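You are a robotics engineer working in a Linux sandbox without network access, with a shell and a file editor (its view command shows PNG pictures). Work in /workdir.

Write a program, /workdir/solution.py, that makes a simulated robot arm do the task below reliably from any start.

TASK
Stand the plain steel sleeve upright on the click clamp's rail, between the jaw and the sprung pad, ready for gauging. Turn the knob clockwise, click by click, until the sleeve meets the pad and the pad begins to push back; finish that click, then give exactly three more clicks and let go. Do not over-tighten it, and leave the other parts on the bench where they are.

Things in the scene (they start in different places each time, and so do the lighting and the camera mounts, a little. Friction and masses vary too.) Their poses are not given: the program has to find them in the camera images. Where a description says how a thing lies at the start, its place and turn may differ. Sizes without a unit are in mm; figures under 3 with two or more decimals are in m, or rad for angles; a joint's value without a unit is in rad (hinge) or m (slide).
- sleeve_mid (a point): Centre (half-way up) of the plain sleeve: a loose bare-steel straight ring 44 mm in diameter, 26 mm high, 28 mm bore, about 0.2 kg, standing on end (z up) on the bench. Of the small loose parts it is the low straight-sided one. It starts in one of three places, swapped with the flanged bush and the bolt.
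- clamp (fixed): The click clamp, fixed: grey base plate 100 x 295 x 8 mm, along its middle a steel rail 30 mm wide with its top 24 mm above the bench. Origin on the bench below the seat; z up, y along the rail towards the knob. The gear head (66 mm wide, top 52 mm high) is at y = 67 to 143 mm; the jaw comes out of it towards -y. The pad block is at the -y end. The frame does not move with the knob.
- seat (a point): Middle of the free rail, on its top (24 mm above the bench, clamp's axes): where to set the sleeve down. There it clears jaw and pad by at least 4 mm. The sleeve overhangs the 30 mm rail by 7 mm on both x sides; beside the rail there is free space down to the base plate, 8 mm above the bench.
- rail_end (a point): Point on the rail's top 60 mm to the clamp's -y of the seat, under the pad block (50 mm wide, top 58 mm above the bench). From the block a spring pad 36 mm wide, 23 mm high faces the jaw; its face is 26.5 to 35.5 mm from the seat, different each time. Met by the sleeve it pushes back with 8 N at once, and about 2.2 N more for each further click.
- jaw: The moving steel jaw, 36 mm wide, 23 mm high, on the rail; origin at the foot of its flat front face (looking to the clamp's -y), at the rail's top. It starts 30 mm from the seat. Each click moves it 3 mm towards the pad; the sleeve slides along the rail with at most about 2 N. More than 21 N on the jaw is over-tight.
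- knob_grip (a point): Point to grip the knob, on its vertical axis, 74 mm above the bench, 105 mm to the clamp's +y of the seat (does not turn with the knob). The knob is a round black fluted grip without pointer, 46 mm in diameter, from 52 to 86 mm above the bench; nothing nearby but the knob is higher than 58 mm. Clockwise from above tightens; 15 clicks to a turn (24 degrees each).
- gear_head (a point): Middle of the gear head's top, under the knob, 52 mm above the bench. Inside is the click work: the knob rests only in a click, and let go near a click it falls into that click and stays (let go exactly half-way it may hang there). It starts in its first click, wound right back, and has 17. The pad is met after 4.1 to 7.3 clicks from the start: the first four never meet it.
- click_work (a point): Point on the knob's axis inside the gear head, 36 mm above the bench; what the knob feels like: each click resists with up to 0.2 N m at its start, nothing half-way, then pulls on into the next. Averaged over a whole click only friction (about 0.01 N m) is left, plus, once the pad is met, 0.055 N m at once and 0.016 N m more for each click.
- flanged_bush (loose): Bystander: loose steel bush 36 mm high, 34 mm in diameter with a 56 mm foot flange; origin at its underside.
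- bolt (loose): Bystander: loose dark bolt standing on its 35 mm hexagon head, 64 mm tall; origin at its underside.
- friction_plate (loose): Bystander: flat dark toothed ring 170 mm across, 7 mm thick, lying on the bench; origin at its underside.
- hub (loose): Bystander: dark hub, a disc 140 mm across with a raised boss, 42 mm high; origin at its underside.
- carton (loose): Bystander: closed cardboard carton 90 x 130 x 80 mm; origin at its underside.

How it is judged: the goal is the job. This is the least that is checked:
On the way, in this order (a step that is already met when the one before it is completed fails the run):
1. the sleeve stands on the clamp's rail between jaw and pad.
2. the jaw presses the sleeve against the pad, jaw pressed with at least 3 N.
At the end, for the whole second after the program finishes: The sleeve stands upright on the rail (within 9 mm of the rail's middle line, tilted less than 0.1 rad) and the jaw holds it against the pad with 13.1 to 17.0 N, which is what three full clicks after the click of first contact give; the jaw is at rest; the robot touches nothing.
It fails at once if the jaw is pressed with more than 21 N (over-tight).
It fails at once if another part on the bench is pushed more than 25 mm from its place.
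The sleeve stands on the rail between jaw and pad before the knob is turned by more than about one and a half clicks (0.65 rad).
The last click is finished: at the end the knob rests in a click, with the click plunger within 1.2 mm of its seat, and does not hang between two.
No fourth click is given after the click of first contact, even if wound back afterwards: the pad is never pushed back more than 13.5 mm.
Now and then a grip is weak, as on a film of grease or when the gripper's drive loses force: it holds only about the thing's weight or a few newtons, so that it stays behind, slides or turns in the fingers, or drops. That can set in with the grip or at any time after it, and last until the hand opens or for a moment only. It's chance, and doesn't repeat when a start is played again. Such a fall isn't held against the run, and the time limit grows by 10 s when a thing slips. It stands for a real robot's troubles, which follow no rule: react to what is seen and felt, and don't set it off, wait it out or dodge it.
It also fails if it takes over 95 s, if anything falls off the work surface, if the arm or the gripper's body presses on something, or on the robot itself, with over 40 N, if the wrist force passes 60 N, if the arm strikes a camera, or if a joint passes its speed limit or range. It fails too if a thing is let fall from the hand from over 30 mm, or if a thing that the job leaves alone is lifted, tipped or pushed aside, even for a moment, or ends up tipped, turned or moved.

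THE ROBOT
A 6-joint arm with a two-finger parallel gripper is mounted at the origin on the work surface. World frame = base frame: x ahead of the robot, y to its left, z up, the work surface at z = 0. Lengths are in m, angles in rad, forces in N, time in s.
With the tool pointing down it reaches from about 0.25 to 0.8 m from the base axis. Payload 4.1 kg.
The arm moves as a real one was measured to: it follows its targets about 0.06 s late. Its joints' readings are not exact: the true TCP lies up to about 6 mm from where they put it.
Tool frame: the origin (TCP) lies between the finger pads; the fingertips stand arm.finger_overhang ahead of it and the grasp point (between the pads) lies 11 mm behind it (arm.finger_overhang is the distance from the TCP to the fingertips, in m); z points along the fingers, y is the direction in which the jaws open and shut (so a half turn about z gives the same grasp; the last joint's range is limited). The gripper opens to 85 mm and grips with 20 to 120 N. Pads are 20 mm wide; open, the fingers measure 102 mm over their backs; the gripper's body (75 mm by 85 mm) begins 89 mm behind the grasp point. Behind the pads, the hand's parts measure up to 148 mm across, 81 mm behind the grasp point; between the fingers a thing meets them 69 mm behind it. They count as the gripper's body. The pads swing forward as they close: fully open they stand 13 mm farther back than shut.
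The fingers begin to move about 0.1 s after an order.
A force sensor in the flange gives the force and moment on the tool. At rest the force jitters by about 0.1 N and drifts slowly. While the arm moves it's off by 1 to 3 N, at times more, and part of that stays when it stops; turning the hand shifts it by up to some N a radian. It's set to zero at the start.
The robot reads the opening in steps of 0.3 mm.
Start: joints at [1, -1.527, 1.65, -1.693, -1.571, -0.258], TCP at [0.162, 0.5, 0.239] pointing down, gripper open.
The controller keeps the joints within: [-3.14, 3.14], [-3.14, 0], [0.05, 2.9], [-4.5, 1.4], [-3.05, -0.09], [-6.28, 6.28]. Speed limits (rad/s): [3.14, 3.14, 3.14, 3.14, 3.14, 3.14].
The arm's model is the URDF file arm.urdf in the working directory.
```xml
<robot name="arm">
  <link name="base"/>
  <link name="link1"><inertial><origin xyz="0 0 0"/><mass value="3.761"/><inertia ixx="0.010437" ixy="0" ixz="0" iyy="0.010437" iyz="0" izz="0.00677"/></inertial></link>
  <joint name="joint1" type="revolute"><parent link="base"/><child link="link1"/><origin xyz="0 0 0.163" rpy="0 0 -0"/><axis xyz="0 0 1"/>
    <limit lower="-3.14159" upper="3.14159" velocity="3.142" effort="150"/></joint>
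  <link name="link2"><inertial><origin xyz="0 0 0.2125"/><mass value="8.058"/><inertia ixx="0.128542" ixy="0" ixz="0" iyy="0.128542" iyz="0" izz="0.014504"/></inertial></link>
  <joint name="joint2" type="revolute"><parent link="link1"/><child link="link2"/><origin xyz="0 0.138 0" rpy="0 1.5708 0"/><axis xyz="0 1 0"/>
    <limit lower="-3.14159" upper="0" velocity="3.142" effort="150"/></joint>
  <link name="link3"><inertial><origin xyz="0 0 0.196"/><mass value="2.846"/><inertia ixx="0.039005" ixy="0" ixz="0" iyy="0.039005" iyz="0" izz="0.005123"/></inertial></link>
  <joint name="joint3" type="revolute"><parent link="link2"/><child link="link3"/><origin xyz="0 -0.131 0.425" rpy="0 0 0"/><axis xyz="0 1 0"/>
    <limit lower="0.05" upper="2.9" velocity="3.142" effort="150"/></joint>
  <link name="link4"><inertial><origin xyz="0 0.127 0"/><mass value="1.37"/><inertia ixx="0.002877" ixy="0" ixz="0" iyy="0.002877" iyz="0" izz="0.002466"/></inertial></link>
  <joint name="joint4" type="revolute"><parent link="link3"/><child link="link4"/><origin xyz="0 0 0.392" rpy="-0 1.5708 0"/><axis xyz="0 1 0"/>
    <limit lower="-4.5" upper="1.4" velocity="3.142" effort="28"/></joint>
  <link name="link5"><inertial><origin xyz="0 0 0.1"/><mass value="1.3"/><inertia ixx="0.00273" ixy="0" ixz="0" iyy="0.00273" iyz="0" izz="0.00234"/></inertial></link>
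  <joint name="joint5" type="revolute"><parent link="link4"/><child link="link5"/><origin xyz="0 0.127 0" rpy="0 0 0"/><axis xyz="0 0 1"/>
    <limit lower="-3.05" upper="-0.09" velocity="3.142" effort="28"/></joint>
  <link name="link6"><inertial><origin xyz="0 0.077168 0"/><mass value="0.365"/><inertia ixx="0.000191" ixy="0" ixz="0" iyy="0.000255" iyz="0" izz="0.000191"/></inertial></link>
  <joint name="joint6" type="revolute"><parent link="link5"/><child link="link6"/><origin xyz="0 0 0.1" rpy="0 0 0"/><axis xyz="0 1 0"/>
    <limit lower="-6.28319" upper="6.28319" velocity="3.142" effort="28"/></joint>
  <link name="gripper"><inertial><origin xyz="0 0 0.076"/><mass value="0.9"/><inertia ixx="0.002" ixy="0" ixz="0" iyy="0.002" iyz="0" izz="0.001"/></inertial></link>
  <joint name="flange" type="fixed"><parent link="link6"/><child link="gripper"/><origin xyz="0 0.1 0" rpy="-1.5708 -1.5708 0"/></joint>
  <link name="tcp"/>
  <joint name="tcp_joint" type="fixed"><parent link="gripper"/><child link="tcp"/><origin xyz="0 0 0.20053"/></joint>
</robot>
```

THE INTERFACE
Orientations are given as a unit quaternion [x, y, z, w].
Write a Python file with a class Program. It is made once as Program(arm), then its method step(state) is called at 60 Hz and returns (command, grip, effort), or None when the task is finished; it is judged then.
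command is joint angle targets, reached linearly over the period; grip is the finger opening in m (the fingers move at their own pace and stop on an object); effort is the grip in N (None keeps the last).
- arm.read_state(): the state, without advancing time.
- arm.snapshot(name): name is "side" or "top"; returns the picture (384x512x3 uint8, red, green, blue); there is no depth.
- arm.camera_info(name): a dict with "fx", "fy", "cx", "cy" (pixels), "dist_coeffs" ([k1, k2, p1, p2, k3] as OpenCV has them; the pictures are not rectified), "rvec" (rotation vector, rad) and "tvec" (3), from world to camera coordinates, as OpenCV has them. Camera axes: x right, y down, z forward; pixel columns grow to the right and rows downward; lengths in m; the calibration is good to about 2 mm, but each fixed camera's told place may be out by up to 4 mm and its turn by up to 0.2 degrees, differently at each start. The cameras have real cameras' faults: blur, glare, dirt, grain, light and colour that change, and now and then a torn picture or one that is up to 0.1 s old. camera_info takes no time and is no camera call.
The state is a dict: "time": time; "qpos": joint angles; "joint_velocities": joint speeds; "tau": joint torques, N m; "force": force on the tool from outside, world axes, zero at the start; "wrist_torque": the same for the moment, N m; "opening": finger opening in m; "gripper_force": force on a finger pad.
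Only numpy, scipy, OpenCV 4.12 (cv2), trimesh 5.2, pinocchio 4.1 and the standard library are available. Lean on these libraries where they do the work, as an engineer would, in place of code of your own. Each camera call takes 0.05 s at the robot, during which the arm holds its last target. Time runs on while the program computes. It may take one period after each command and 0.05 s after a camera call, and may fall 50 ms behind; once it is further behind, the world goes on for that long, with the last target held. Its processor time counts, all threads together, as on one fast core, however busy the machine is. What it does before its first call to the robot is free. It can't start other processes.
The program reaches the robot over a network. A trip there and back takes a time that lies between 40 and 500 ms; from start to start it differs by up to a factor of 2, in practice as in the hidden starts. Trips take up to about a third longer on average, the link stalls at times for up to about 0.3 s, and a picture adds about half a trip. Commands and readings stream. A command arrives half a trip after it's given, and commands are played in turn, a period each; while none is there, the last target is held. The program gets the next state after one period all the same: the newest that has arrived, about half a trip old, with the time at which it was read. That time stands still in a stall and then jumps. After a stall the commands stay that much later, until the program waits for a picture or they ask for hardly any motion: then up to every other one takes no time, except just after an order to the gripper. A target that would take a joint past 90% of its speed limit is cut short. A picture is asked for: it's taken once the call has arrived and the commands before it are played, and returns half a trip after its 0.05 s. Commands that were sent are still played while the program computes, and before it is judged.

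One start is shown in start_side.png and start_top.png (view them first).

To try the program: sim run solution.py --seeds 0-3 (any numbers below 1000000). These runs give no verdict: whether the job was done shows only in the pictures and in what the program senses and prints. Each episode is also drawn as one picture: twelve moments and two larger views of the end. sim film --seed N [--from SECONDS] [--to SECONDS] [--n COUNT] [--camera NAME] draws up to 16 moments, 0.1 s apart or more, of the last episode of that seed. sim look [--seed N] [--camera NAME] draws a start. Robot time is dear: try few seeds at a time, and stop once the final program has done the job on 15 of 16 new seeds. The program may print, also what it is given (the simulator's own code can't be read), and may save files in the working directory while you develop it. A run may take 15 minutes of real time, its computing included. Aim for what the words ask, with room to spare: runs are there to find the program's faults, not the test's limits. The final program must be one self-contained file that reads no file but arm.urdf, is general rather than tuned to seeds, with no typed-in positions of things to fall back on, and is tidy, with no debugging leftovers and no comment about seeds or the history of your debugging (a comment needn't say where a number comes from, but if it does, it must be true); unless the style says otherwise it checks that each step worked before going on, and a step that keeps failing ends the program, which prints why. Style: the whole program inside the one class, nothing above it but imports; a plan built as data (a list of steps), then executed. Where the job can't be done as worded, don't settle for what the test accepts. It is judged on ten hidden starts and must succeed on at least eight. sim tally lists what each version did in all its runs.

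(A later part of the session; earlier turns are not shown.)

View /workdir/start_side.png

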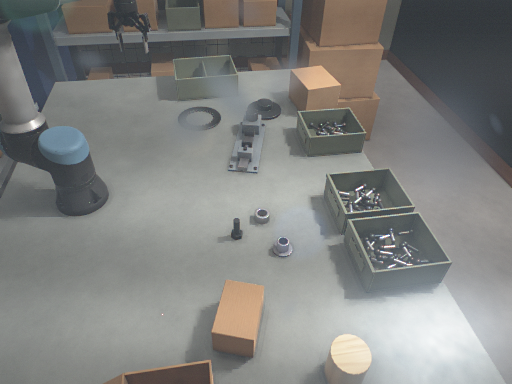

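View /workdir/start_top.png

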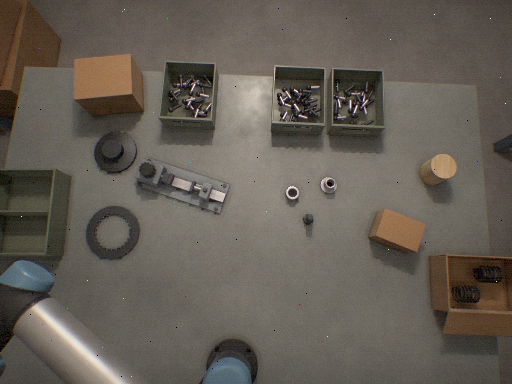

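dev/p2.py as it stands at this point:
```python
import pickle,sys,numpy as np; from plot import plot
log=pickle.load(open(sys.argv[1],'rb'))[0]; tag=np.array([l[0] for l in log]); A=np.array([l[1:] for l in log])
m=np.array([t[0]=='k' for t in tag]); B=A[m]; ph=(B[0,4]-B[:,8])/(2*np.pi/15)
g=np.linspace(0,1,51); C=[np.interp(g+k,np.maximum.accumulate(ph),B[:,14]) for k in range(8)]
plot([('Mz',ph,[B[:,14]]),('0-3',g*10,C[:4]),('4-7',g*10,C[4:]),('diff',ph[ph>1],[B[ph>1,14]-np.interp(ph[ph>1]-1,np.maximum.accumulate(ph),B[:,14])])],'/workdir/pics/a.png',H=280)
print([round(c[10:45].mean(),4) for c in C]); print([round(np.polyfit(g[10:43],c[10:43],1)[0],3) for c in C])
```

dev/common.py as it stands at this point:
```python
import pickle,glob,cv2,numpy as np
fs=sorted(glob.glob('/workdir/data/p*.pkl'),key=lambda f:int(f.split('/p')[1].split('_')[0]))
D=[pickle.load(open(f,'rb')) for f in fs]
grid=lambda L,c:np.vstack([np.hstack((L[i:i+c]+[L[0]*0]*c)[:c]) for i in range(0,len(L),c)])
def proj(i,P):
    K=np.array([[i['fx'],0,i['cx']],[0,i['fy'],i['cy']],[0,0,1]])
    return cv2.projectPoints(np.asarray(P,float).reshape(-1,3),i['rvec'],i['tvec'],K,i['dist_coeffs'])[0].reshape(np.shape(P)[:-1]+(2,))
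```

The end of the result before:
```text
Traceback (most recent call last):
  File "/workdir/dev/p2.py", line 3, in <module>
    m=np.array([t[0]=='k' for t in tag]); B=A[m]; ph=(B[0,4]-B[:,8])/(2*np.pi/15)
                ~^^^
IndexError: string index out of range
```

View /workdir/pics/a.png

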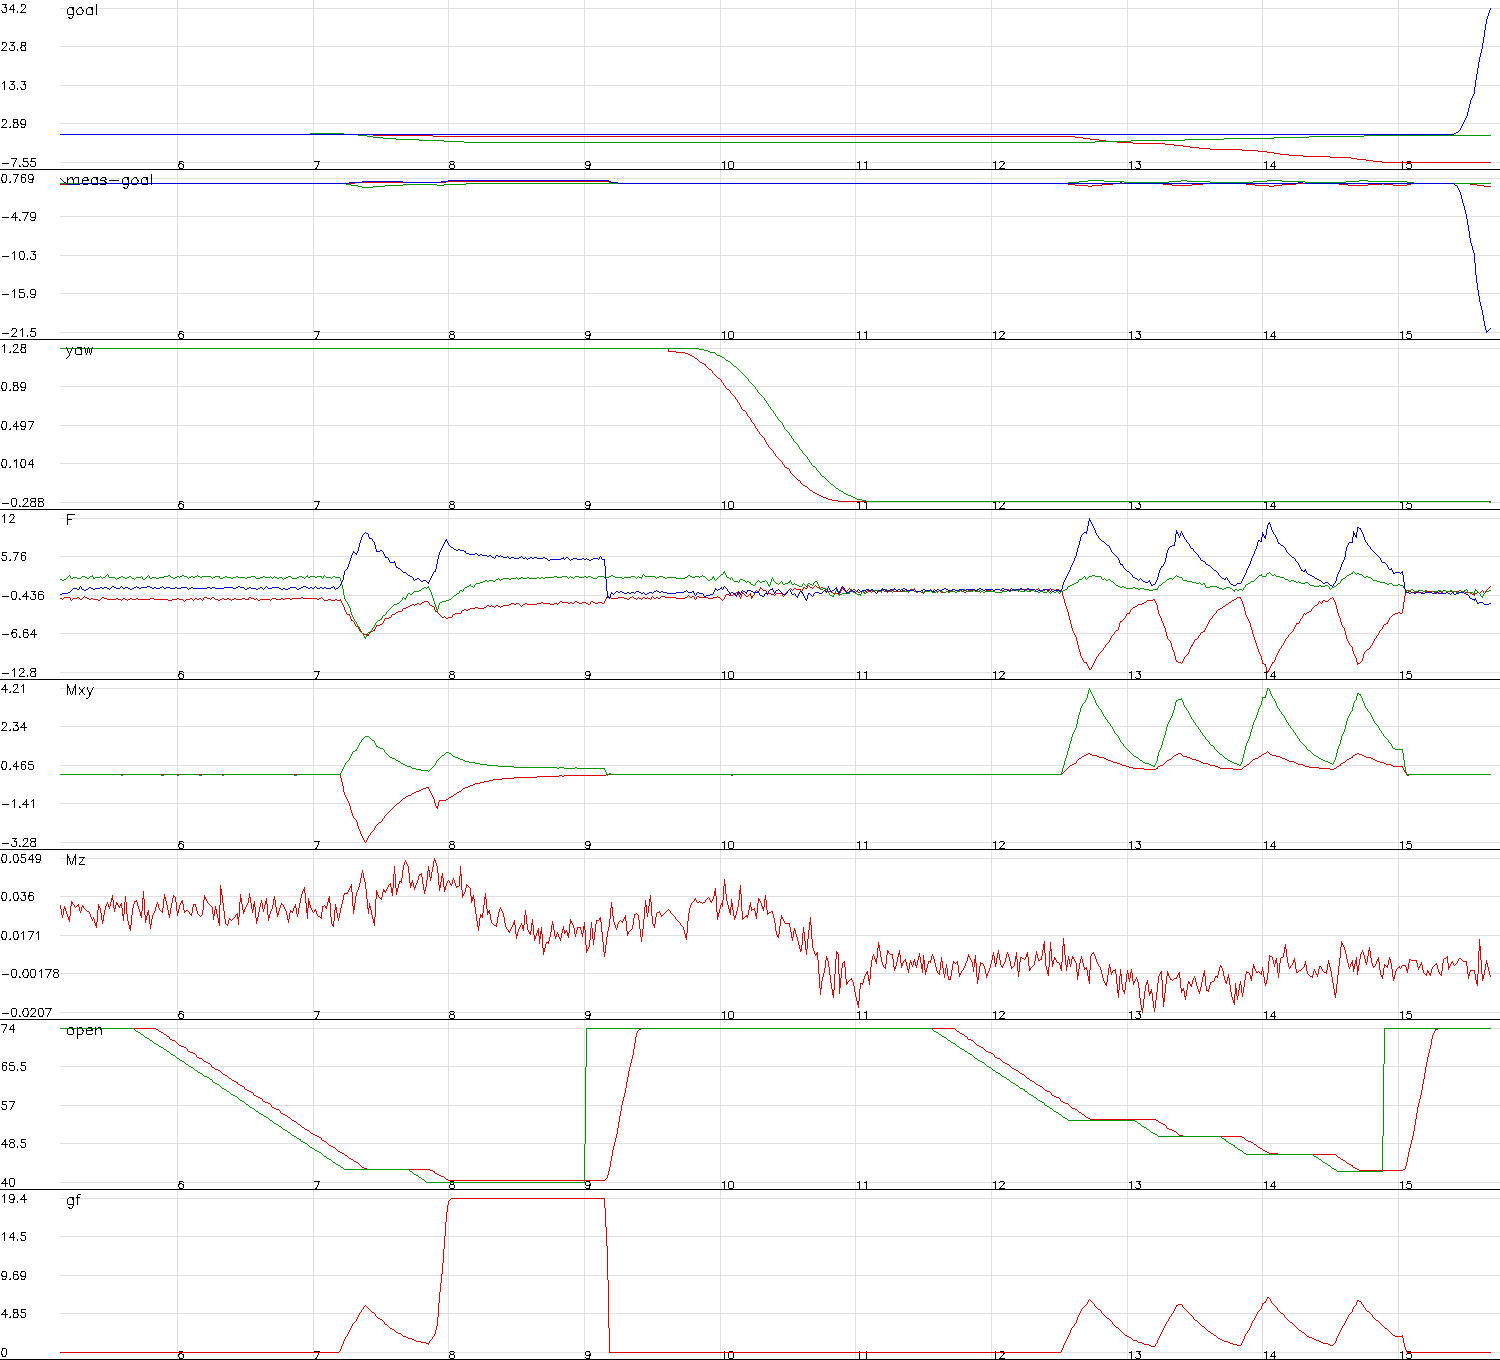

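```bash
cd /workdir; sed -i "s/t\[0\]=='k'/t[:1]=='k'/" dev/p2.py; python3 dev/p2.py data/e0.pkl
```

View /workdir/pics/a.png

```text
[np.float64(0.0176), np.float64(0.0172), np.float64(0.0058), np.float64(-0.0081), np.float64(-0.0094), np.float64(0.0566), np.float64(0.079), np.float64(0.1102)]
[np.float64(-0.429), np.float64(-0.439), np.float64(-0.447), np.float64(-0.439), np.float64(-0.439), np.float64(-0.426), np.float64(-0.412), np.float64(-0.402)]
```

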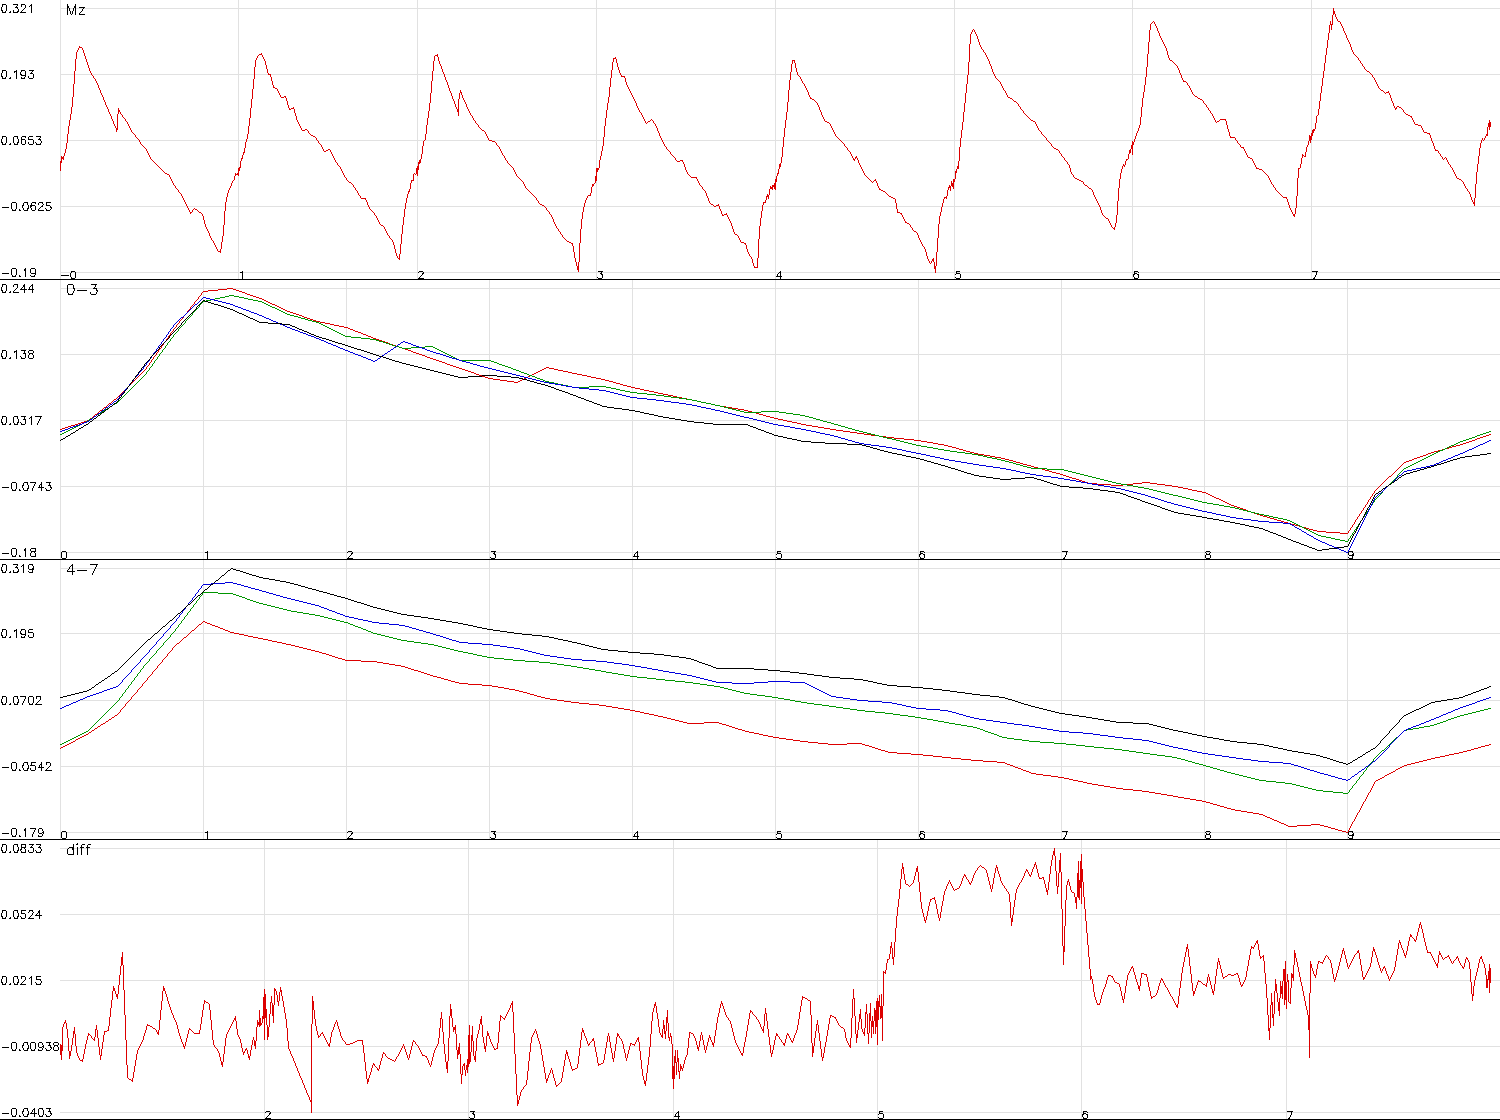

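```bash
cd /workdir; cat > solution.py <<'E'
import cv2
import numpy as np
import pinocchio as pin
from scipy import ndimage


class Program:
    """Stands the sleeve in the click clamp and tightens it three clicks past first contact.

    The cameras find things, the fingers find the knob's axis (which takes out most of the
    error between cameras and arm), and the wrist moment counts the clicks and feels the pad.
    A pose is (x, y, z, yaw). The hand points down; its yaw is the direction it closes in.
    Steps are generators that yield once a period and raise RuntimeError if their check fails.
    """

    RATE = 60
    TRIES = 4
    ZOOM = 2

    # Solids in mm: ("box", half width, y0, y1, z0, z1) or ("cyl", x, y, radius, bore, z0, z1).
    SHAPES = {
        "clamp": [("box", 50, -150, 145, 0, 8), ("box", 15, -149, 67, 8, 24),
                  ("box", 33, 67, 143, 8, 52), ("box", 18, 30, 59, 24, 47),
                  ("box", 25, -95, -67, 8, 58), ("cyl", 0, 105, 23, 0, 52, 86)]
                 + [("cyl", x, y, 6.5, 0, 8, 12) for x in (-40, 40) for y in (-133, 132)],
        "pad": [("box", 18, -67, -27, 24, 47)],
        "knob": [("cyl", 0, 0, 22.5, 0, 52, 86)],
        "sleeve": [("cyl", 0, 0, 22, 14, 0, 26)],
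        "bush": [("cyl", 0, 0, 28, 0, 0, 5), ("cyl", 0, 0, 17, 11, 5, 36)],
        "bolt": [("cyl", 0, 0, 17, 0, 0, 13), ("cyl", 0, 0, 10, 0, 13, 64)],
    }
    TRUST = {"top": 0.7, "side": 0.3}

    KNOB_Y = 0.105
    PLATE_TOP, RAIL_TOP, JAW_TOP = 0.008, 0.024, 0.047
    SLEEVE_RADIUS, SLEEVE_HEIGHT = 0.022, 0.026
    TRAVEL_Z, KNOB_Z, GRASP_Z = 0.13, 0.069, 0.014
    OPEN_KNOB, OPEN_SLEEVE, SHUT = 0.078, 0.064, 0.03
    HOLDING = (0.036, 0.047)                 # openings at which the sleeve or the knob is held
    LEVER = 0.3                              # from the pads to the moment reading's origin
    STIFFNESS = np.array([15e3, 15e3, 30e3])  # N/m, taken high so that yielding never overshoots

    CLICK, JAW_STEP = 2 * np.pi / 15, 0.003
    FREE_CLICKS, LATEST_CONTACT, EXTRA_CLICKS = 4, 8, 3
    PAD_LOAD, CLICK_LOAD = 0.055, 0.016
    # The moment (N m) that an unloaded click takes, against the share of it turned.
    CLICK_CURVE = ((0, 0.04, 0.1, 0.3, 0.5, 0.89, 0.93, 1), (0, 0.055, 0.215, 0.1, 0.015, -0.16, -0.04, 0))

    def __init__(self, arm):
        self.arm = arm
        self.model = pin.buildModelFromUrdf("arm.urdf")
        self.data = self.model.createData()
        self.tcp = self.model.getFrameId("tcp")
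        self.state = arm.read_state()
        self.joints = np.array(self.state["qpos"])
        self.home = self.hand_pose()
        self.goal = self.home.copy()
        self.grip, self.effort = 0.085, 20.0
        self.views = None
        self.seated = False
        self.clicks, self.contact, self.loads = 0, None, {}

        # What to do, how, and the step to go back to if it fails.
        self.plan = [
            ("find the clamp", self.find_clamp, "find the clamp"),
            ("feel for the knob", self.feel_for_knob, "find the clamp"),
            ("find the sleeve", self.find_sleeve, "find the sleeve"),
            ("pick the sleeve up", self.pick_sleeve, "find the sleeve"),
            ("carry it to the seat", self.carry_sleeve, "find the sleeve"),
            ("set it on the rail", self.set_sleeve_down, "find the sleeve"),
            ("see that it stands", self.check_sleeve, "find the sleeve"),
            ("grip the knob", self.grip_knob, "grip the knob"),
            ("click up to the pad", self.click_to_pad, "grip the knob"),
            ("give three more clicks", self.click_home, "grip the knob"),
            ("let go", self.let_go, "let go"),
        ]
        self.run = self.execute()

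    def step(self, state):
        self.state = state
        try:
            next(self.run)
        except StopIteration:
            return None
        self.joints = self.solve_joints(self.goal)
        return self.joints, self.grip, self.effort

    def execute(self):
        names = [name for name, _, _ in self.plan]
        failures = dict.fromkeys(names, 0)
        index = 0
        while index < len(self.plan):
            name, action, fallback = self.plan[index]
            try:
                yield from action()
                index += 1
            except RuntimeError as error:
                failures[name] += 1
                print(f"{self.state['time']:.1f} s: could not {name}: {error}")
                if failures[name] == self.TRIES:
                    print(f"Stopped: '{name}' failed {self.TRIES} times.")
                    return
                self.views = None
                index = names.index(fallback)
        print(f"Done: the pad was met in click {self.contact}, the knob rests in click {self.clicks}.")

    @staticmethod
    def require(condition, reason):
        if not condition:
            raise RuntimeError(reason)

    # ---- Steps: the clamp and the sleeve ----

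    def find_clamp(self):
        yield from self.survey()
        guesses = [self.guess_clamp(view) for view in self.views.values()]
        fits = [{name: self.fit(view, "clamp", guess, 0.02) for name, view in self.views.items()}
                for guess in guesses]
        best = max(fits, key=self.mean_score)
        self.require(self.mean_score(best) > 0.33, "nothing in the pictures looks like it")
        self.clamp_in = {name: pose for name, (pose, _) in best.items()}
        self.clamp = self.blend(best)
        self.clamp[3] = self.nearest(self.clamp[3], 0, 2 * np.pi)
        self.along = self.turn(self.clamp[3])[:, 1]
        self.across_yaw = self.nearest(self.clamp[3], 0, np.pi)

    def feel_for_knob(self):
        """Centres the hand on the knob in two directions, without turning the knob."""
        seen = self.clamp[:3] + self.KNOB_Y * self.along
        self.grip = self.OPEN_KNOB
        yield from self.move((*seen[:2], self.TRAVEL_Z, self.across_yaw + np.pi / 2))
        yield from self.move_z(self.KNOB_Z + 0.003)
        for yaw in (self.goal[3], self.across_yaw):
            yield from self.move((*self.goal[:3], yaw))
            yield from self.close_on_knob(20.0)
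            self.knob = self.hand_pose()[:2]
            yield from self.set_fingers(self.OPEN_KNOB)
        self.offset = self.knob - seen[:2]
        yield from self.move_z(self.TRAVEL_Z)

    def find_sleeve(self):
        yield from self.survey()
        spots = self.dark_spots(self.views["top"], self.SLEEVE_HEIGHT, 0.013, 40)
        sleeve = self.find_part("sleeve", spots)
        self.require(self.mean_score(sleeve) > 0.58, "it is not seen standing anywhere")
        self.sleeve = self.blend(sleeve)
        self.seated = self.on_rail("top", sleeve["top"][0])
        self.obstacles = [self.tops("clamp", self.clamp), self.tops("pad", self.clamp)]
        others = spots[np.linalg.norm(spots - self.sleeve[:2], axis=1) > 0.03]
        for shape in ("bush", "bolt"):
            self.obstacles.append(self.tops(shape, self.blend(self.find_part(shape, others))))
        self.obstacles = np.vstack(self.obstacles) + [*self.offset, 0]

    def pick_sleeve(self):
        """Grips the sleeve; where there is room, first centres it with a grip at right angles."""
        if self.seated:
            return
        place, height = self.sleeve[:2] + self.offset, self.sleeve[2] + self.GRASP_Z
        yaws = self.across_yaw + np.arange(-6, 6) * np.pi / 12
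        room = np.array([self.finger_room(place, height, yaw) for yaw in yaws])
        self.require(room.max() > 0, "there is no room for the fingers")
        preference = -1e-3 * np.abs(yaws - self.across_yaw)
        if room.min() > 0.008:
            yaw = yaws[np.argmax(np.minimum(room, np.roll(room, 6)) + preference)]
            grips = [yaw + np.pi / 2, yaw]
        else:
            grips = [yaws[np.argmax(room + preference)]]
        self.grip, self.effort = self.OPEN_SLEEVE, 30.0
        yield from self.move((*place, self.TRAVEL_Z, grips[0]))
        yield from self.move_z(height, speed=0.15)
        for yaw in grips:
            yield from self.set_fingers(self.OPEN_SLEEVE)
            yield from self.move((*place, height, yaw))
            yield from self.set_fingers(self.SHUT)
            self.require(self.holding(), "the fingers did not close on it")
        yield from self.move_z(height + 0.03, speed=0.1)
        yield from self.pause(0.15)
        self.require(self.holding(), "it stayed behind")

    def carry_sleeve(self):
        """Brings the sleeve over the seat from the side, no higher than the way demands."""
        if self.seated:
            return
        seat = self.knob - (self.KNOB_Y - 0.001) * self.along[:2]
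        aside = self.turn(self.across_yaw)[:2, 0] * 0.11
        for place in (seat - aside, seat):
            height = self.highest_between(self.goal[:2], place) + 0.022 + self.GRASP_Z
            if height > self.goal[2]:
                yield from self.move_z(height)
            yield from self.move((*place, self.goal[2], self.across_yaw), speed=0.2)
            self.require(self.holding(), "it dropped on the way")

    def set_sleeve_down(self):
        """Lowers the sleeve by feel, shifting along the rail if it lands on jaw or pad."""
        if self.seated:
            return
        seat, above = self.goal[:2].copy(), self.JAW_TOP + self.GRASP_Z + 0.005
        for shift in (0, 0.0035, -0.0035, 0):
            yield from self.move_z(above, speed=0.1)
            yield from self.move((*(seat + shift * self.along[:2]), above, self.goal[3]))
            touched = yield from self.lower_to_touch(self.RAIL_TOP + self.GRASP_Z - 0.005)
            self.require(self.holding(), "it dropped from the fingers")
            if self.goal[2] < self.JAW_TOP + self.GRASP_Z - 0.005:
                break
        yield from self.set_fingers(self.OPEN_SLEEVE)
        yield from self.move_z(self.TRAVEL_Z)
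        self.require(touched, "the rail was not felt")

    def check_sleeve(self):
        self.grip = self.OPEN_KNOB
        yield from self.move((*self.knob, self.TRAVEL_Z, self.across_yaw))
        if not self.seated:
            pose, score = self.sleeve_from_side(self.make_view("side", self.take_pictures("side")))
            self.require(score > 0.45 and self.on_rail("side", pose), "it is not seen on the rail")

    # ---- Steps: the knob ----

    def grip_knob(self):
        yield from self.set_fingers(self.OPEN_KNOB)
        yield from self.move((*self.knob, self.KNOB_Z, self.goal[3]), speed=0.15)
        yield from self.close_on_knob(45.0)

    def click_to_pad(self):
        while self.contact is None:
            self.require(self.clicks < self.LATEST_CONTACT, "the pad was not felt where it must be")
            load = yield from self.click()
            self.note_load(load)

    def click_home(self):
        while self.clicks < self.contact + self.EXTRA_CLICKS:
            self.loads[self.clicks] = yield from self.click()

    def let_go(self):
        yield from self.set_fingers(self.OPEN_KNOB)
        self.require(self.state["opening"] > self.OPEN_SLEEVE, "the fingers did not open")
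        yield from self.move_z(self.TRAVEL_Z)

    def click(self):
        """Turns one click and returns the load on the knob, apart from the click work's own."""
        before = self.take_pictures("side") if self.clicks >= self.FREE_CLICKS - 1 else None
        start, trace = self.goal[3], []
        for share in np.r_[0.5 - 0.5 * np.cos(np.linspace(0, np.pi, 70)), np.ones(2 * self.RATE)]:
            self.goal[3] = start - share * self.CLICK
            self.comply(axes=2)
            yield
            trace.append(((start - self.hand_pose()[3]) / self.CLICK, self.state["wrist_torque"][2]))
            if len(trace) > 70 and trace[-4][0] > 0.99:
                break
        load, lag, misfit = self.read_click(np.array(trace))
        if abs(lag) < 0.07 and misfit < 0.025:
            self.clicks += 1
            if abs(lag) > 0.025:
                yield from self.move(self.goal - [0, 0, 0, lag * self.CLICK])
            return load

        # Let go, the knob falls into a click; the sleeve's travel tells into which.
        yield from self.set_fingers(self.OPEN_KNOB)
        if before is not None:
            made = int(self.sleeve_travel(before, self.take_pictures("side")) > self.JAW_STEP / 2)
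        else:
            made = 0
        self.clicks += made
        yield from self.move((*self.goal[:3], start - made * self.CLICK))
        raise RuntimeError("the knob slipped in the fingers")

    def read_click(self, trace):
        """Fits the click curve to the later part of a trace: load, the knob's lag, misfit."""
        shares, first = np.unique(trace[:, 0].round(2), return_index=True)
        moments = trace[first, 1]
        late = shares > 0.35
        lags = np.linspace(-0.15, 0.15, 61)
        rests = moments[late] - np.interp((shares[late] - lags[:, None]) % 1, *self.CLICK_CURVE)
        best = rests.std(axis=1).argmin()
        return rests[best].mean(), lags[best], rests[best].std()

    def note_load(self, load):
        """Finds the click of first contact as a jump in the load, against the sensor's drift."""
        clicks, loads = np.array(list(self.loads)), np.array(list(self.loads.values()))
        self.loads[self.clicks] = load
        if len(clicks) < 2:
            return
        drift = np.median(np.diff(loads) / np.diff(clicks))
        span = self.clicks - clicks[-1]
        jump = load - loads[-1] - 0.5 * drift * span
        if jump > 0.6 * self.PAD_LOAD:
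            earlier = round((jump - self.PAD_LOAD) / self.CLICK_LOAD - 0.5)
            self.contact = self.clicks - int(np.clip(earlier, 0, span - 1))

    # ---- Motion and touch ----

    @staticmethod
    def turn(yaw):
        return cv2.Rodrigues(np.array([0.0, 0.0, yaw]))[0]

    @staticmethod
    def nearest(angle, reference, period):
        return angle + period * round((reference - angle) / period)

    def hand_pose(self):
        joints = np.asarray(self.state["qpos"])
        pin.framesForwardKinematics(self.model, self.data, joints)
        frame = self.data.oMf[self.tcp]
        yaw = np.arctan2(frame.rotation[1, 1], frame.rotation[0, 1])
        return np.r_[frame.translation, self.nearest(yaw, joints[0] - joints[5] - np.pi / 2, 2 * np.pi)]

    def solve_joints(self, pose):
        rotation = self.turn(pose[3]) @ np.array([[0, 1, 0], [1, 0, 0], [0, 0, -1]])
        joints = self.joints.copy()
        for _ in range(3):
            jacobian = pin.computeFrameJacobian(self.model, self.data, joints, self.tcp, pin.LOCAL_WORLD_ALIGNED)
            frame = pin.updateFramePlacement(self.model, self.data, self.tcp)
            error = np.r_[pose[:3] - frame.translation, pin.log3(rotation @ frame.rotation.T)]
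            joints += np.linalg.solve(jacobian, error)
        return joints

    def pause(self, seconds):
        for _ in range(round(seconds * self.RATE)):
            yield

    def move(self, pose, speed=0.35):
        """Moves the hand in a straight line and waits until the readings show it there."""
        start, change = self.goal.copy(), np.asarray(pose) - self.goal
        if np.abs(change).max() < 1e-4:
            return
        swing = self.nearest(np.arctan2(pose[1], pose[0]) - np.arctan2(start[1], start[0]), 0, 2 * np.pi)
        seconds = 0.3 + max(np.linalg.norm(change[:3]) / speed, abs(change[3] - swing) / 1.5)
        for share in np.linspace(0, 1, round(seconds * self.RATE))[1:]:
            self.goal = start + change * (0.5 - 0.5 * np.cos(np.pi * share))
            yield
        for _ in range(2 * self.RATE):
            if np.all(np.abs(self.hand_pose() - self.goal) < [0.0015, 0.0015, 0.0015, 0.005]):
                return
            yield
        raise RuntimeError("the arm did not get where it was sent")

    def move_z(self, height, speed=0.25):
        yield from self.move((*self.goal[:2], height, self.goal[3]), speed)

    def set_fingers(self, opening):
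        """Orders an opening and waits until the fingers are there or have stopped on something."""
        self.grip = opening
        began = since = self.state["time"]
        first = last = self.state["opening"]
        while abs(last - opening) > 0.002 and self.state["time"] - began < 2.5:
            yield
            if abs(self.state["opening"] - last) > 0.0005:
                last, since = self.state["opening"], self.state["time"]
            elif opening < last < min(first - 0.002, self.HOLDING[1]) and self.state["time"] - since > 0.15:
                return

    def holding(self):
        return self.HOLDING[0] < self.state["opening"] < self.HOLDING[1]

    def raw_force(self):
        """Force on the pads; sideways it is taken from the moment, which is the steadier reading."""
        moment = self.state["wrist_torque"]
        return np.array([-moment[1] / self.LEVER, moment[0] / self.LEVER, self.state["force"][2]])

    def tare(self):
        yield from self.pause(0.15)
        readings = []
        for _ in range(8):
            yield
            readings.append(self.raw_force())
        self.zero = np.mean(readings, axis=0)

    def comply(self, axes):
        """Eases the hand towards where it would bear no force; returns the sideways force.

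        That place is reckoned from one reading alone, so the link's delay cannot cause swinging.
        """
        force = self.raw_force() - self.zero
        free = self.hand_pose()[:3] + force / self.STIFFNESS
        self.goal[:axes] += 0.3 * (free - self.goal[:3])[:axes]
        return np.linalg.norm(force[:2])

    def close_on_knob(self, effort):
        """Closes a little at a time, letting the knob draw the hand onto its axis."""
        self.effort = 20.0
        yield from self.tare()
        calm = 0
        for _ in range(10 * self.RATE):
            sideways = self.comply(axes=3) if self.state["gripper_force"] > 0.3 else 0.0
            if sideways < 5:
                self.grip = max(self.SHUT, min(self.grip, self.state["opening"] - 0.004))
            calm = calm + 1 if sideways < 2 and self.holding() else 0
            if calm > 0.25 * self.RATE:
                self.grip, self.effort = self.SHUT, effort
            if calm > 0.5 * self.RATE or self.state["opening"] < self.HOLDING[0]:
                break
            yield
        self.require(calm > 0.5 * self.RATE, "the fingers did not settle on the knob")

    def lower_to_touch(self, lowest):
        """Goes down, never far ahead of the readings; returns whether something was met."""
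        yield from self.tare()
        for _ in range(20 * self.RATE):
            height = self.hand_pose()[2]
            if self.raw_force()[2] - self.zero[2] > 5:
                self.goal[2] = height
                yield from self.pause(0.15)
                return True
            if height < lowest or not self.holding():
                break
            self.goal[2] = max(self.goal[2] - 0.012 / self.RATE, height - 0.0014)
            yield
        return False

    # ---- Room around things ----

    def tops(self, shape, pose):
        """Points on the top faces of a shape."""
        points = []
        for kind, *size in self.SHAPES[shape]:
            if kind == "box":
                x, y = np.meshgrid(np.linspace(-size[0], size[0], 9), np.linspace(size[1], size[2], 30))
            else:
                angles = np.linspace(0, 2 * np.pi, 20)
                x, y = size[0] + size[2] * np.cos(angles), size[1] + size[2] * np.sin(angles)
            points.append(np.c_[x.ravel(), y.ravel(), np.full(x.size, size[-1])])
        return np.vstack(points) / 1000 @ self.turn(pose[3]).T + pose[:3]

    def finger_room(self, place, height, yaw):
        """Gap between the open hand and the nearest obstacle that stands above its fingertips."""
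        points = (self.obstacles - [*place, height - self.arm.finger_overhang]) @ self.turn(yaw)
        x, y, z = points[points[:, 2] > 0].T
        length = np.interp(z, (0, 0.035, 0.075), (0.042, 0.046, 0.074))
        width = np.interp(z, (0, 0.035, 0.06), (0.012, 0.014, 0.02))
        return np.maximum(np.abs(x) - length, np.abs(y) - width).min(initial=0.03)

    def highest_between(self, start, end):
        way = np.linspace(start, end, 30)
        gaps = np.linalg.norm(self.obstacles[:, None, :2] - way, axis=2).min(axis=1)
        return self.obstacles[gaps < 0.055, 2].max(initial=0.0)

    def in_clamp(self, camera, place):
        clamp = self.clamp_in[camera]
        return (place[:2] - clamp[:2]) @ self.turn(clamp[3])[:2, :2]

    def floor_under(self, place):
        x, y = np.abs(self.in_clamp("top", place))
        if x > 0.05 or y > 0.15:
            return 0.0
        return self.RAIL_TOP if x < 0.02 else self.PLATE_TOP

    def on_rail(self, camera, pose):
        x, y = np.abs(self.in_clamp(camera, pose))
        return pose[2] == self.RAIL_TOP and x < 0.006 and y < 0.015

    # ---- Vision ----

    def survey(self):
        """Makes sure of pictures from both cameras with the arm out of the way."""
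        if self.views is None:
            yield from self.set_fingers(max(self.state["opening"], self.OPEN_SLEEVE))
            yield from self.move_z(max(self.goal[2], self.TRAVEL_Z))
            yield from self.move(self.home, speed=0.45)
            self.views = {name: self.make_view(name, self.take_pictures(name)) for name in self.TRUST}

    def take_pictures(self, camera):
        return [self.arm.snapshot(camera) for _ in range(4)]

    def make_view(self, camera, frames):
        """A rectified log-brightness picture, its contrast-scaled gradient and its projection."""
        info = self.arm.camera_info(camera)
        grey = np.array([cv2.cvtColor(frame, cv2.COLOR_RGB2GRAY) for frame in frames], np.float32)
        grey *= grey.mean() / grey.mean(axis=(1, 2), keepdims=True)
        grey = (grey.sum(axis=0) - grey.min(axis=0) - grey.max(axis=0)) / (len(frames) - 2)
        lens = np.array([[info["fx"], 0, info["cx"]], [0, info["fy"], info["cy"]], [0, 0, 1]])
        zoomed = np.diag([self.ZOOM, self.ZOOM, 1.0]) @ lens
        size = (grey.shape[1] * self.ZOOM, grey.shape[0] * self.ZOOM)
        maps = cv2.initUndistortRectifyMap(lens, np.asarray(info["dist_coeffs"]), None, zoomed, size, cv2.CV_32FC1)
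        image = cv2.remap(grey, *maps, cv2.INTER_CUBIC, borderMode=cv2.BORDER_REPLICATE)
        image = np.log(np.maximum(image, 0) + 20)
        smooth = cv2.GaussianBlur(image, (0, 0), 1.2)
        dx, dy = cv2.Sobel(smooth, cv2.CV_32F, 1, 0), cv2.Sobel(smooth, cv2.CV_32F, 0, 1)
        power = dx ** 2 + dy ** 2
        scale = np.sqrt(power / 4 + cv2.GaussianBlur(power, (0, 0), 8) + 9 * np.median(power[::4, ::4]) + 1e-6)
        rotation, shift = cv2.Rodrigues(np.asarray(info["rvec"], float))[0], np.asarray(info["tvec"], float)
        return {"image": image, "gradient": np.dstack([dx / scale, dy / scale]), "eye": -rotation.T @ shift,
                "projection": (zoomed @ np.c_[rotation, shift]).astype(np.float32)}

    @staticmethod
    def project(view, points):
        pixels = points @ view["projection"][:, :3].T + view["projection"][:, 3]
        return (pixels[..., :2] / pixels[..., 2:]).astype(np.float32)

    def sample(self, view, layer, points):
        return cv2.remap(view[layer], self.project(view, points), None, cv2.INTER_LINEAR,
                         borderMode=cv2.BORDER_REPLICATE)

    @staticmethod
    def square(reach, pitch):
        ticks = np.arange(-reach, reach + pitch / 2, pitch)
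        return np.stack(np.meshgrid(ticks, ticks, [0.0]), axis=-1).reshape(-1, 3)

    def outline(self, view, shape, pose):
        """Points and tangents, in the shape's frame, of the edges that the camera can see."""
        eye = (view["eye"] - pose[:3]) @ self.turn(pose[3]) * 1000
        points, tangents, lines = [], [], []
        for kind, *size in self.SHAPES[shape]:
            z0, z1 = size[-2:]
            if kind == "box":
                half, y0, y1 = size[:3]
                uprights = [(-half, y0), (half, y0), (half, y1), (-half, y1)]
                lines += [((*a, z), (*b, z)) for a, b in zip(uprights, uprights[1:] + uprights[:1]) for z in (z0, z1)]
            else:
                x, y, outer, bore = size[:4]
                facing = np.arctan2(eye[1] - y, eye[0] - x)
                uprights = [(x - side * np.sin(facing), y + side * np.cos(facing)) for side in (-outer, outer)]
                for radius, z, span in ((outer, z1, np.pi), (bore, z1, np.pi), (outer, z0, np.pi / 2)):
                    count = int(np.ceil(radius * span / 2))
                    angles = facing + np.linspace(-span, span, 2 * count + 1)[1::2]
                    points.append(np.c_[x + radius * np.cos(angles), y + radius * np.sin(angles), np.full(count, z)])
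                    tangents.append(np.c_[-np.sin(angles), np.cos(angles), np.zeros(count)])
            lines += [((*a, z0), (*a, z1)) for a in uprights]
        for a, b in np.array(lines, float):
            length = np.linalg.norm(b - a)
            count = max(1, int(length / 6))
            points.append(np.linspace(a, b, 2 * count + 1)[1::2])
            tangents.append(np.tile((b - a) / length, (count, 1)))
        points, tangents = np.vstack(points), np.vstack(tangents)

        x, y, z = np.moveaxis(points[:, None] + np.outer(np.arange(1.5, 110, 3), eye / np.linalg.norm(eye)), 2, 0)
        hidden = np.zeros(len(points), bool)
        for kind, *size in self.SHAPES[shape]:
            if kind == "box":
                inside = (np.abs(x) < size[0] - 0.1) & (y > size[1] + 0.1) & (y < size[2] - 0.1)
            else:
                inside = np.hypot(x - size[0], y - size[1]) < size[2] - 0.1
            hidden |= (inside & (z > size[-2]) & (z < size[-1])).any(axis=1)
        return points[~hidden] / 1000, tangents[~hidden]

    def edge_scores(self, view, outline, pose, shifts):
        """How well the picture's edges run along the outline, for each shift of the pose."""
        rotation = self.turn(pose[3])
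        points = outline[0] @ rotation.T + pose[:3]
        run = self.project(view, points + 0.002 * outline[1] @ rotation.T) - self.project(view, points)
        tx, ty = (run / (np.linalg.norm(run, axis=1, keepdims=True) + 1e-9)).T
        shifted = points.astype(np.float32) + shifts[:, None].astype(np.float32)
        gx, gy = np.moveaxis(self.sample(view, "gradient", shifted), 2, 0)
        return (np.abs(gx * ty - gy * tx) - np.abs(gx * tx + gy * ty)).mean(axis=1)

    def fit(self, view, shape, pose, reach):
        """The best pose of a shape near the given one, in one picture, and its score."""
        pose = np.array(pose, float)
        outline = self.outline(view, shape, pose)
        for pitch, twist in ((0.002, 0.02), (0.0008, 0.008), (0.0004, 0.003)):
            shifts = self.square(reach, pitch)
            yaws = pose[3] + twist * (np.arange(-2, 3) if shape == "clamp" else np.zeros(1))
            scores = np.array([self.edge_scores(view, outline, np.r_[pose[:3], yaw], shifts) for yaw in yaws])
            row, column = np.unravel_index(scores.argmax(), scores.shape)
            pose, reach = np.r_[pose[:3] + shifts[column], yaws[row]], 2 * pitch
        return pose, float(scores.max())

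    @staticmethod
    def mean_score(fits):
        return np.mean([score for _, score in fits.values()])

    def blend(self, fits):
        return sum(self.TRUST[name] * pose for name, (pose, _) in fits.items())

    def dark_spots(self, view, height, radius, count):
        """Places within the arm's reach where the picture shows a dark disc at the given height."""
        pitch = 0.002
        x, y = np.meshgrid(np.arange(0.1, 0.85, pitch), np.arange(-0.8, 0.8, pitch))
        flat = self.sample(view, "image", np.dstack([x, y, np.full_like(x, height)]))
        smooth = cv2.GaussianBlur(flat, (0, 0), 0.6 * radius / pitch)
        xx, yy, xy = (cv2.Sobel(smooth, cv2.CV_32F, *order) for order in ((2, 0), (0, 2), (1, 1)))
        darkness = xx + yy - np.hypot(xx - yy, 2 * xy)
        peaks = darkness == ndimage.maximum_filter(darkness, int(2 * radius / pitch))
        peaks &= (np.hypot(x, y) > 0.23) & (np.hypot(x, y) < 0.82)
        return np.c_[x[peaks], y[peaks]][np.argsort(-darkness[peaks])[:count]]

    def guess_clamp(self, view):
        """Swings the clamp's outline about everything that looks like its knob."""
        knobs = [self.fit(view, "knob", (*spot, 0, 0), 0.024) for spot in self.dark_spots(view, 0.07, 0.018, 25)]
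        knobs = np.array([pose[:3] for pose, _ in sorted(knobs, key=lambda knob: -knob[1])[:10]])
        middle, found = knobs.mean(axis=0), []
        for sector in np.arange(12) * np.pi / 6:
            outline = self.outline(view, "clamp", np.r_[middle, sector])
            for yaw in sector + np.arange(-10, 10) * np.pi / 120:
                places = knobs - self.KNOB_Y * self.turn(yaw)[:, 1]
                scores = self.edge_scores(view, outline, np.r_[middle, yaw], places - middle)
                found.append((scores.max(), *places[scores.argmax()], yaw))
        return max(found)[1:]

    def find_part(self, shape, spots):
        """The fits, by camera, of a small upright part at the spot that suits it best."""
        disagreement = np.r_[(self.clamp_in["side"] - self.clamp_in["top"])[:2], 0, 0]
        found = []
        for spot in spots:
            top = self.fit(self.views["top"], shape, (*spot, self.floor_under(spot), 0), 0.008)
            found.append({"top": top, "side": self.fit(self.views["side"], shape, top[0] + disagreement, 0.004)})
        return max(found, key=self.mean_score)

    def sleeve_from_side(self, view):
        return self.fit(view, "sleeve", (*self.clamp_in["side"][:2], self.RAIL_TOP, 0), 0.02)

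    def sleeve_travel(self, before, after):
        """How far the sleeve went towards the pad between two sets of side pictures."""
        before, after = self.make_view("side", before), self.make_view("side", after)
        disc = self.square(self.SLEEVE_RADIUS, 0.001)
        disc = disc[np.linalg.norm(disc, axis=1) < self.SLEEVE_RADIUS]
        disc += self.sleeve_from_side(before)[0][:3] + [0, 0, self.SLEEVE_HEIGHT]
        travels = np.linspace(-0.003, 0.006, 91)
        was = self.sample(before, "image", disc[None])
        now = self.sample(after, "image", disc - travels[:, None, None] * self.along)
        return travels[cv2.matchTemplate(now, was, cv2.TM_CCOEFF_NORMED).argmax()]
E
cat > dev/wrap.py <<'E'

import pickle, os, time as _t
Base = Program
class Program(Base):
    def __init__(s, arm):
        s.log=[]; s.pics=[]; s.tag=''; s.traces=[]; s.lastp=None; s.trav=[]
        super().__init__(arm)
        def tagged(n,a):
            def f():
                s.tag=n; s.marks.append('%s %.1f'%(n.split()[0],s.state['time'])); yield from a()
            return f
        s.marks=[]; s.plan=[(n,tagged(n,a),f) for n,a,f in s.plan]
    def take_pictures(s,c):
        f=super().take_pictures(c); s.pics.append((s.tag,s.clicks,c,f)); return f
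    def read_click(s,tr):
        r=super().read_click(tr); s.traces.append((tr,r)); return r
    def sleeve_from_side(s,v):
        r=super().sleeve_from_side(v); print('side sleeve',(s.in_clamp('side',r[0])*1e3).round(1),round(r[1],2)); return r
    def sleeve_travel(s,a,b):
        r=super().sleeve_travel(a,b); print('travel',r); return r
    def find_part(s,sh,sp):
        r=super().find_part(sh,sp); print(sh,s.blend(r)[:3].round(3),round(s.mean_score(r),2),end='; '); return r
    def lower_to_touch(s,l):
        r=yield from super().lower_to_touch(l); print('touch',r,round(s.goal[2]-s.GRASP_Z,4)); return r
    def inject(s,r): return r
    def step(s,st):
        r=super().step(st)
        s.log.append((s.tag,st['time'],*s.goal,*s.hand_pose(),*st['force'],*st['wrist_torque'],st['opening'],st['gripper_force'],s.grip))
        if r is None:
            print(', '.join(s.marks)); print('offset',getattr(s,'offset',np.zeros(2)).round(4))
            for k,n in enumerate(('load','lag','misfit')): print(n,np.round([t[1][k]*1e3 for t in s.traces]).astype(int))
            name='r%d.pkl'%int(_t.time()*1000%1e9); print(name)
            pickle.dump(dict(log=s.log,pics=s.pics,traces=s.traces,info={n:s.arm.camera_info(n) for n in('top','side')},clamp_in=getattr(s,'clamp_in',0),along=getattr(s,'along',0)),open('/workdir/data/'+name,'wb'))
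            return r
        return s.inject(r)
E
cat solution.py dev/wrap.py > dev/run.py; sim run dev/run.py --seeds 0-1
```

```text
seed 0: ran (51.26 s, 1.25 s of it while the program computed)
  peaks (forces smoothed over 0.04 s; joint_speed as a share of its limit): {'wrist_N': 24.43, 'joint_speed': 0.66}
  printed:
    sleeve [ 0.492 -0.311  0.   ] 0.92; bush [ 0.575 -0.191  0.   ] 0.51; bolt [ 0.48  -0.212  0.   ] 0.7; touch True 0.0247
    side sleeve [-3.1  1.5] 0.6
    Done: the pad was met in click 5, the knob rests in click 8.
    find 0.0, feel 0.0, find 13.9, pick 13.9, carry 20.7, set 24.5, see 30.3, grip 31.1, click 35.9, give 43.3, let 48.8
    offset [-0.006   0.0016]
    load [ -6 -33 -53 -84 -60 -54 -42 -14]
    lag [ 5 10 10 15 15 20 15 10]
    misfit [ 9 10 10  9 21  9  7  8]
    r214423982.pkl
seed 1: ran (58.45 s, 1.27 s of it while the program computed)
  peaks (forces smoothed over 0.04 s; joint_speed as a share of its limit): {'wrist_N': 16.95, 'joint_speed': 0.66}
  printed:
    sleeve [ 0.527 -0.199  0.   ] 0.79; bush [ 0.507 -0.304  0.   ] 0.54; bolt [ 0.593 -0.219  0.   ] 0.69; touch True 0.0243
    side sleeve [-1.1 -0.9] 0.58
    45.8 s: could not click up to the pad: the pad was not felt where it must be
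    49.5 s: could not click up to the pad: the pad was not felt where it must be
    53.3 s: could not click up to the pad: the pad was not felt where it must be
    57.0 s: could not click up to the pad: the pad was not felt where it must be
    Stopped: 'click up to the pad' failed 4 times.
    find 0.0, feel 0.0, find 13.9, pick 13.9, carry 18.3, set 21.9, see 26.7, grip 27.4, click 31.9, grip 45.8, click 49.5, grip 49.5, click 53.3, grip 53.3, click 57.0
    offset [ 0.0025 -0.0009]
    load [ -5  10  26  13 -13 -45 -19 -38]
    lag [ 0  5  0 10 10 10 15 10]
    misfit [11  9  8 10 12 14  8 10]
    r214431647.pkl
seed 0 drawn, picture: /workdir/pics/film_15_0.png
seed 1 drawn, picture: /workdir/pics/film_15_1.png
2 run
```

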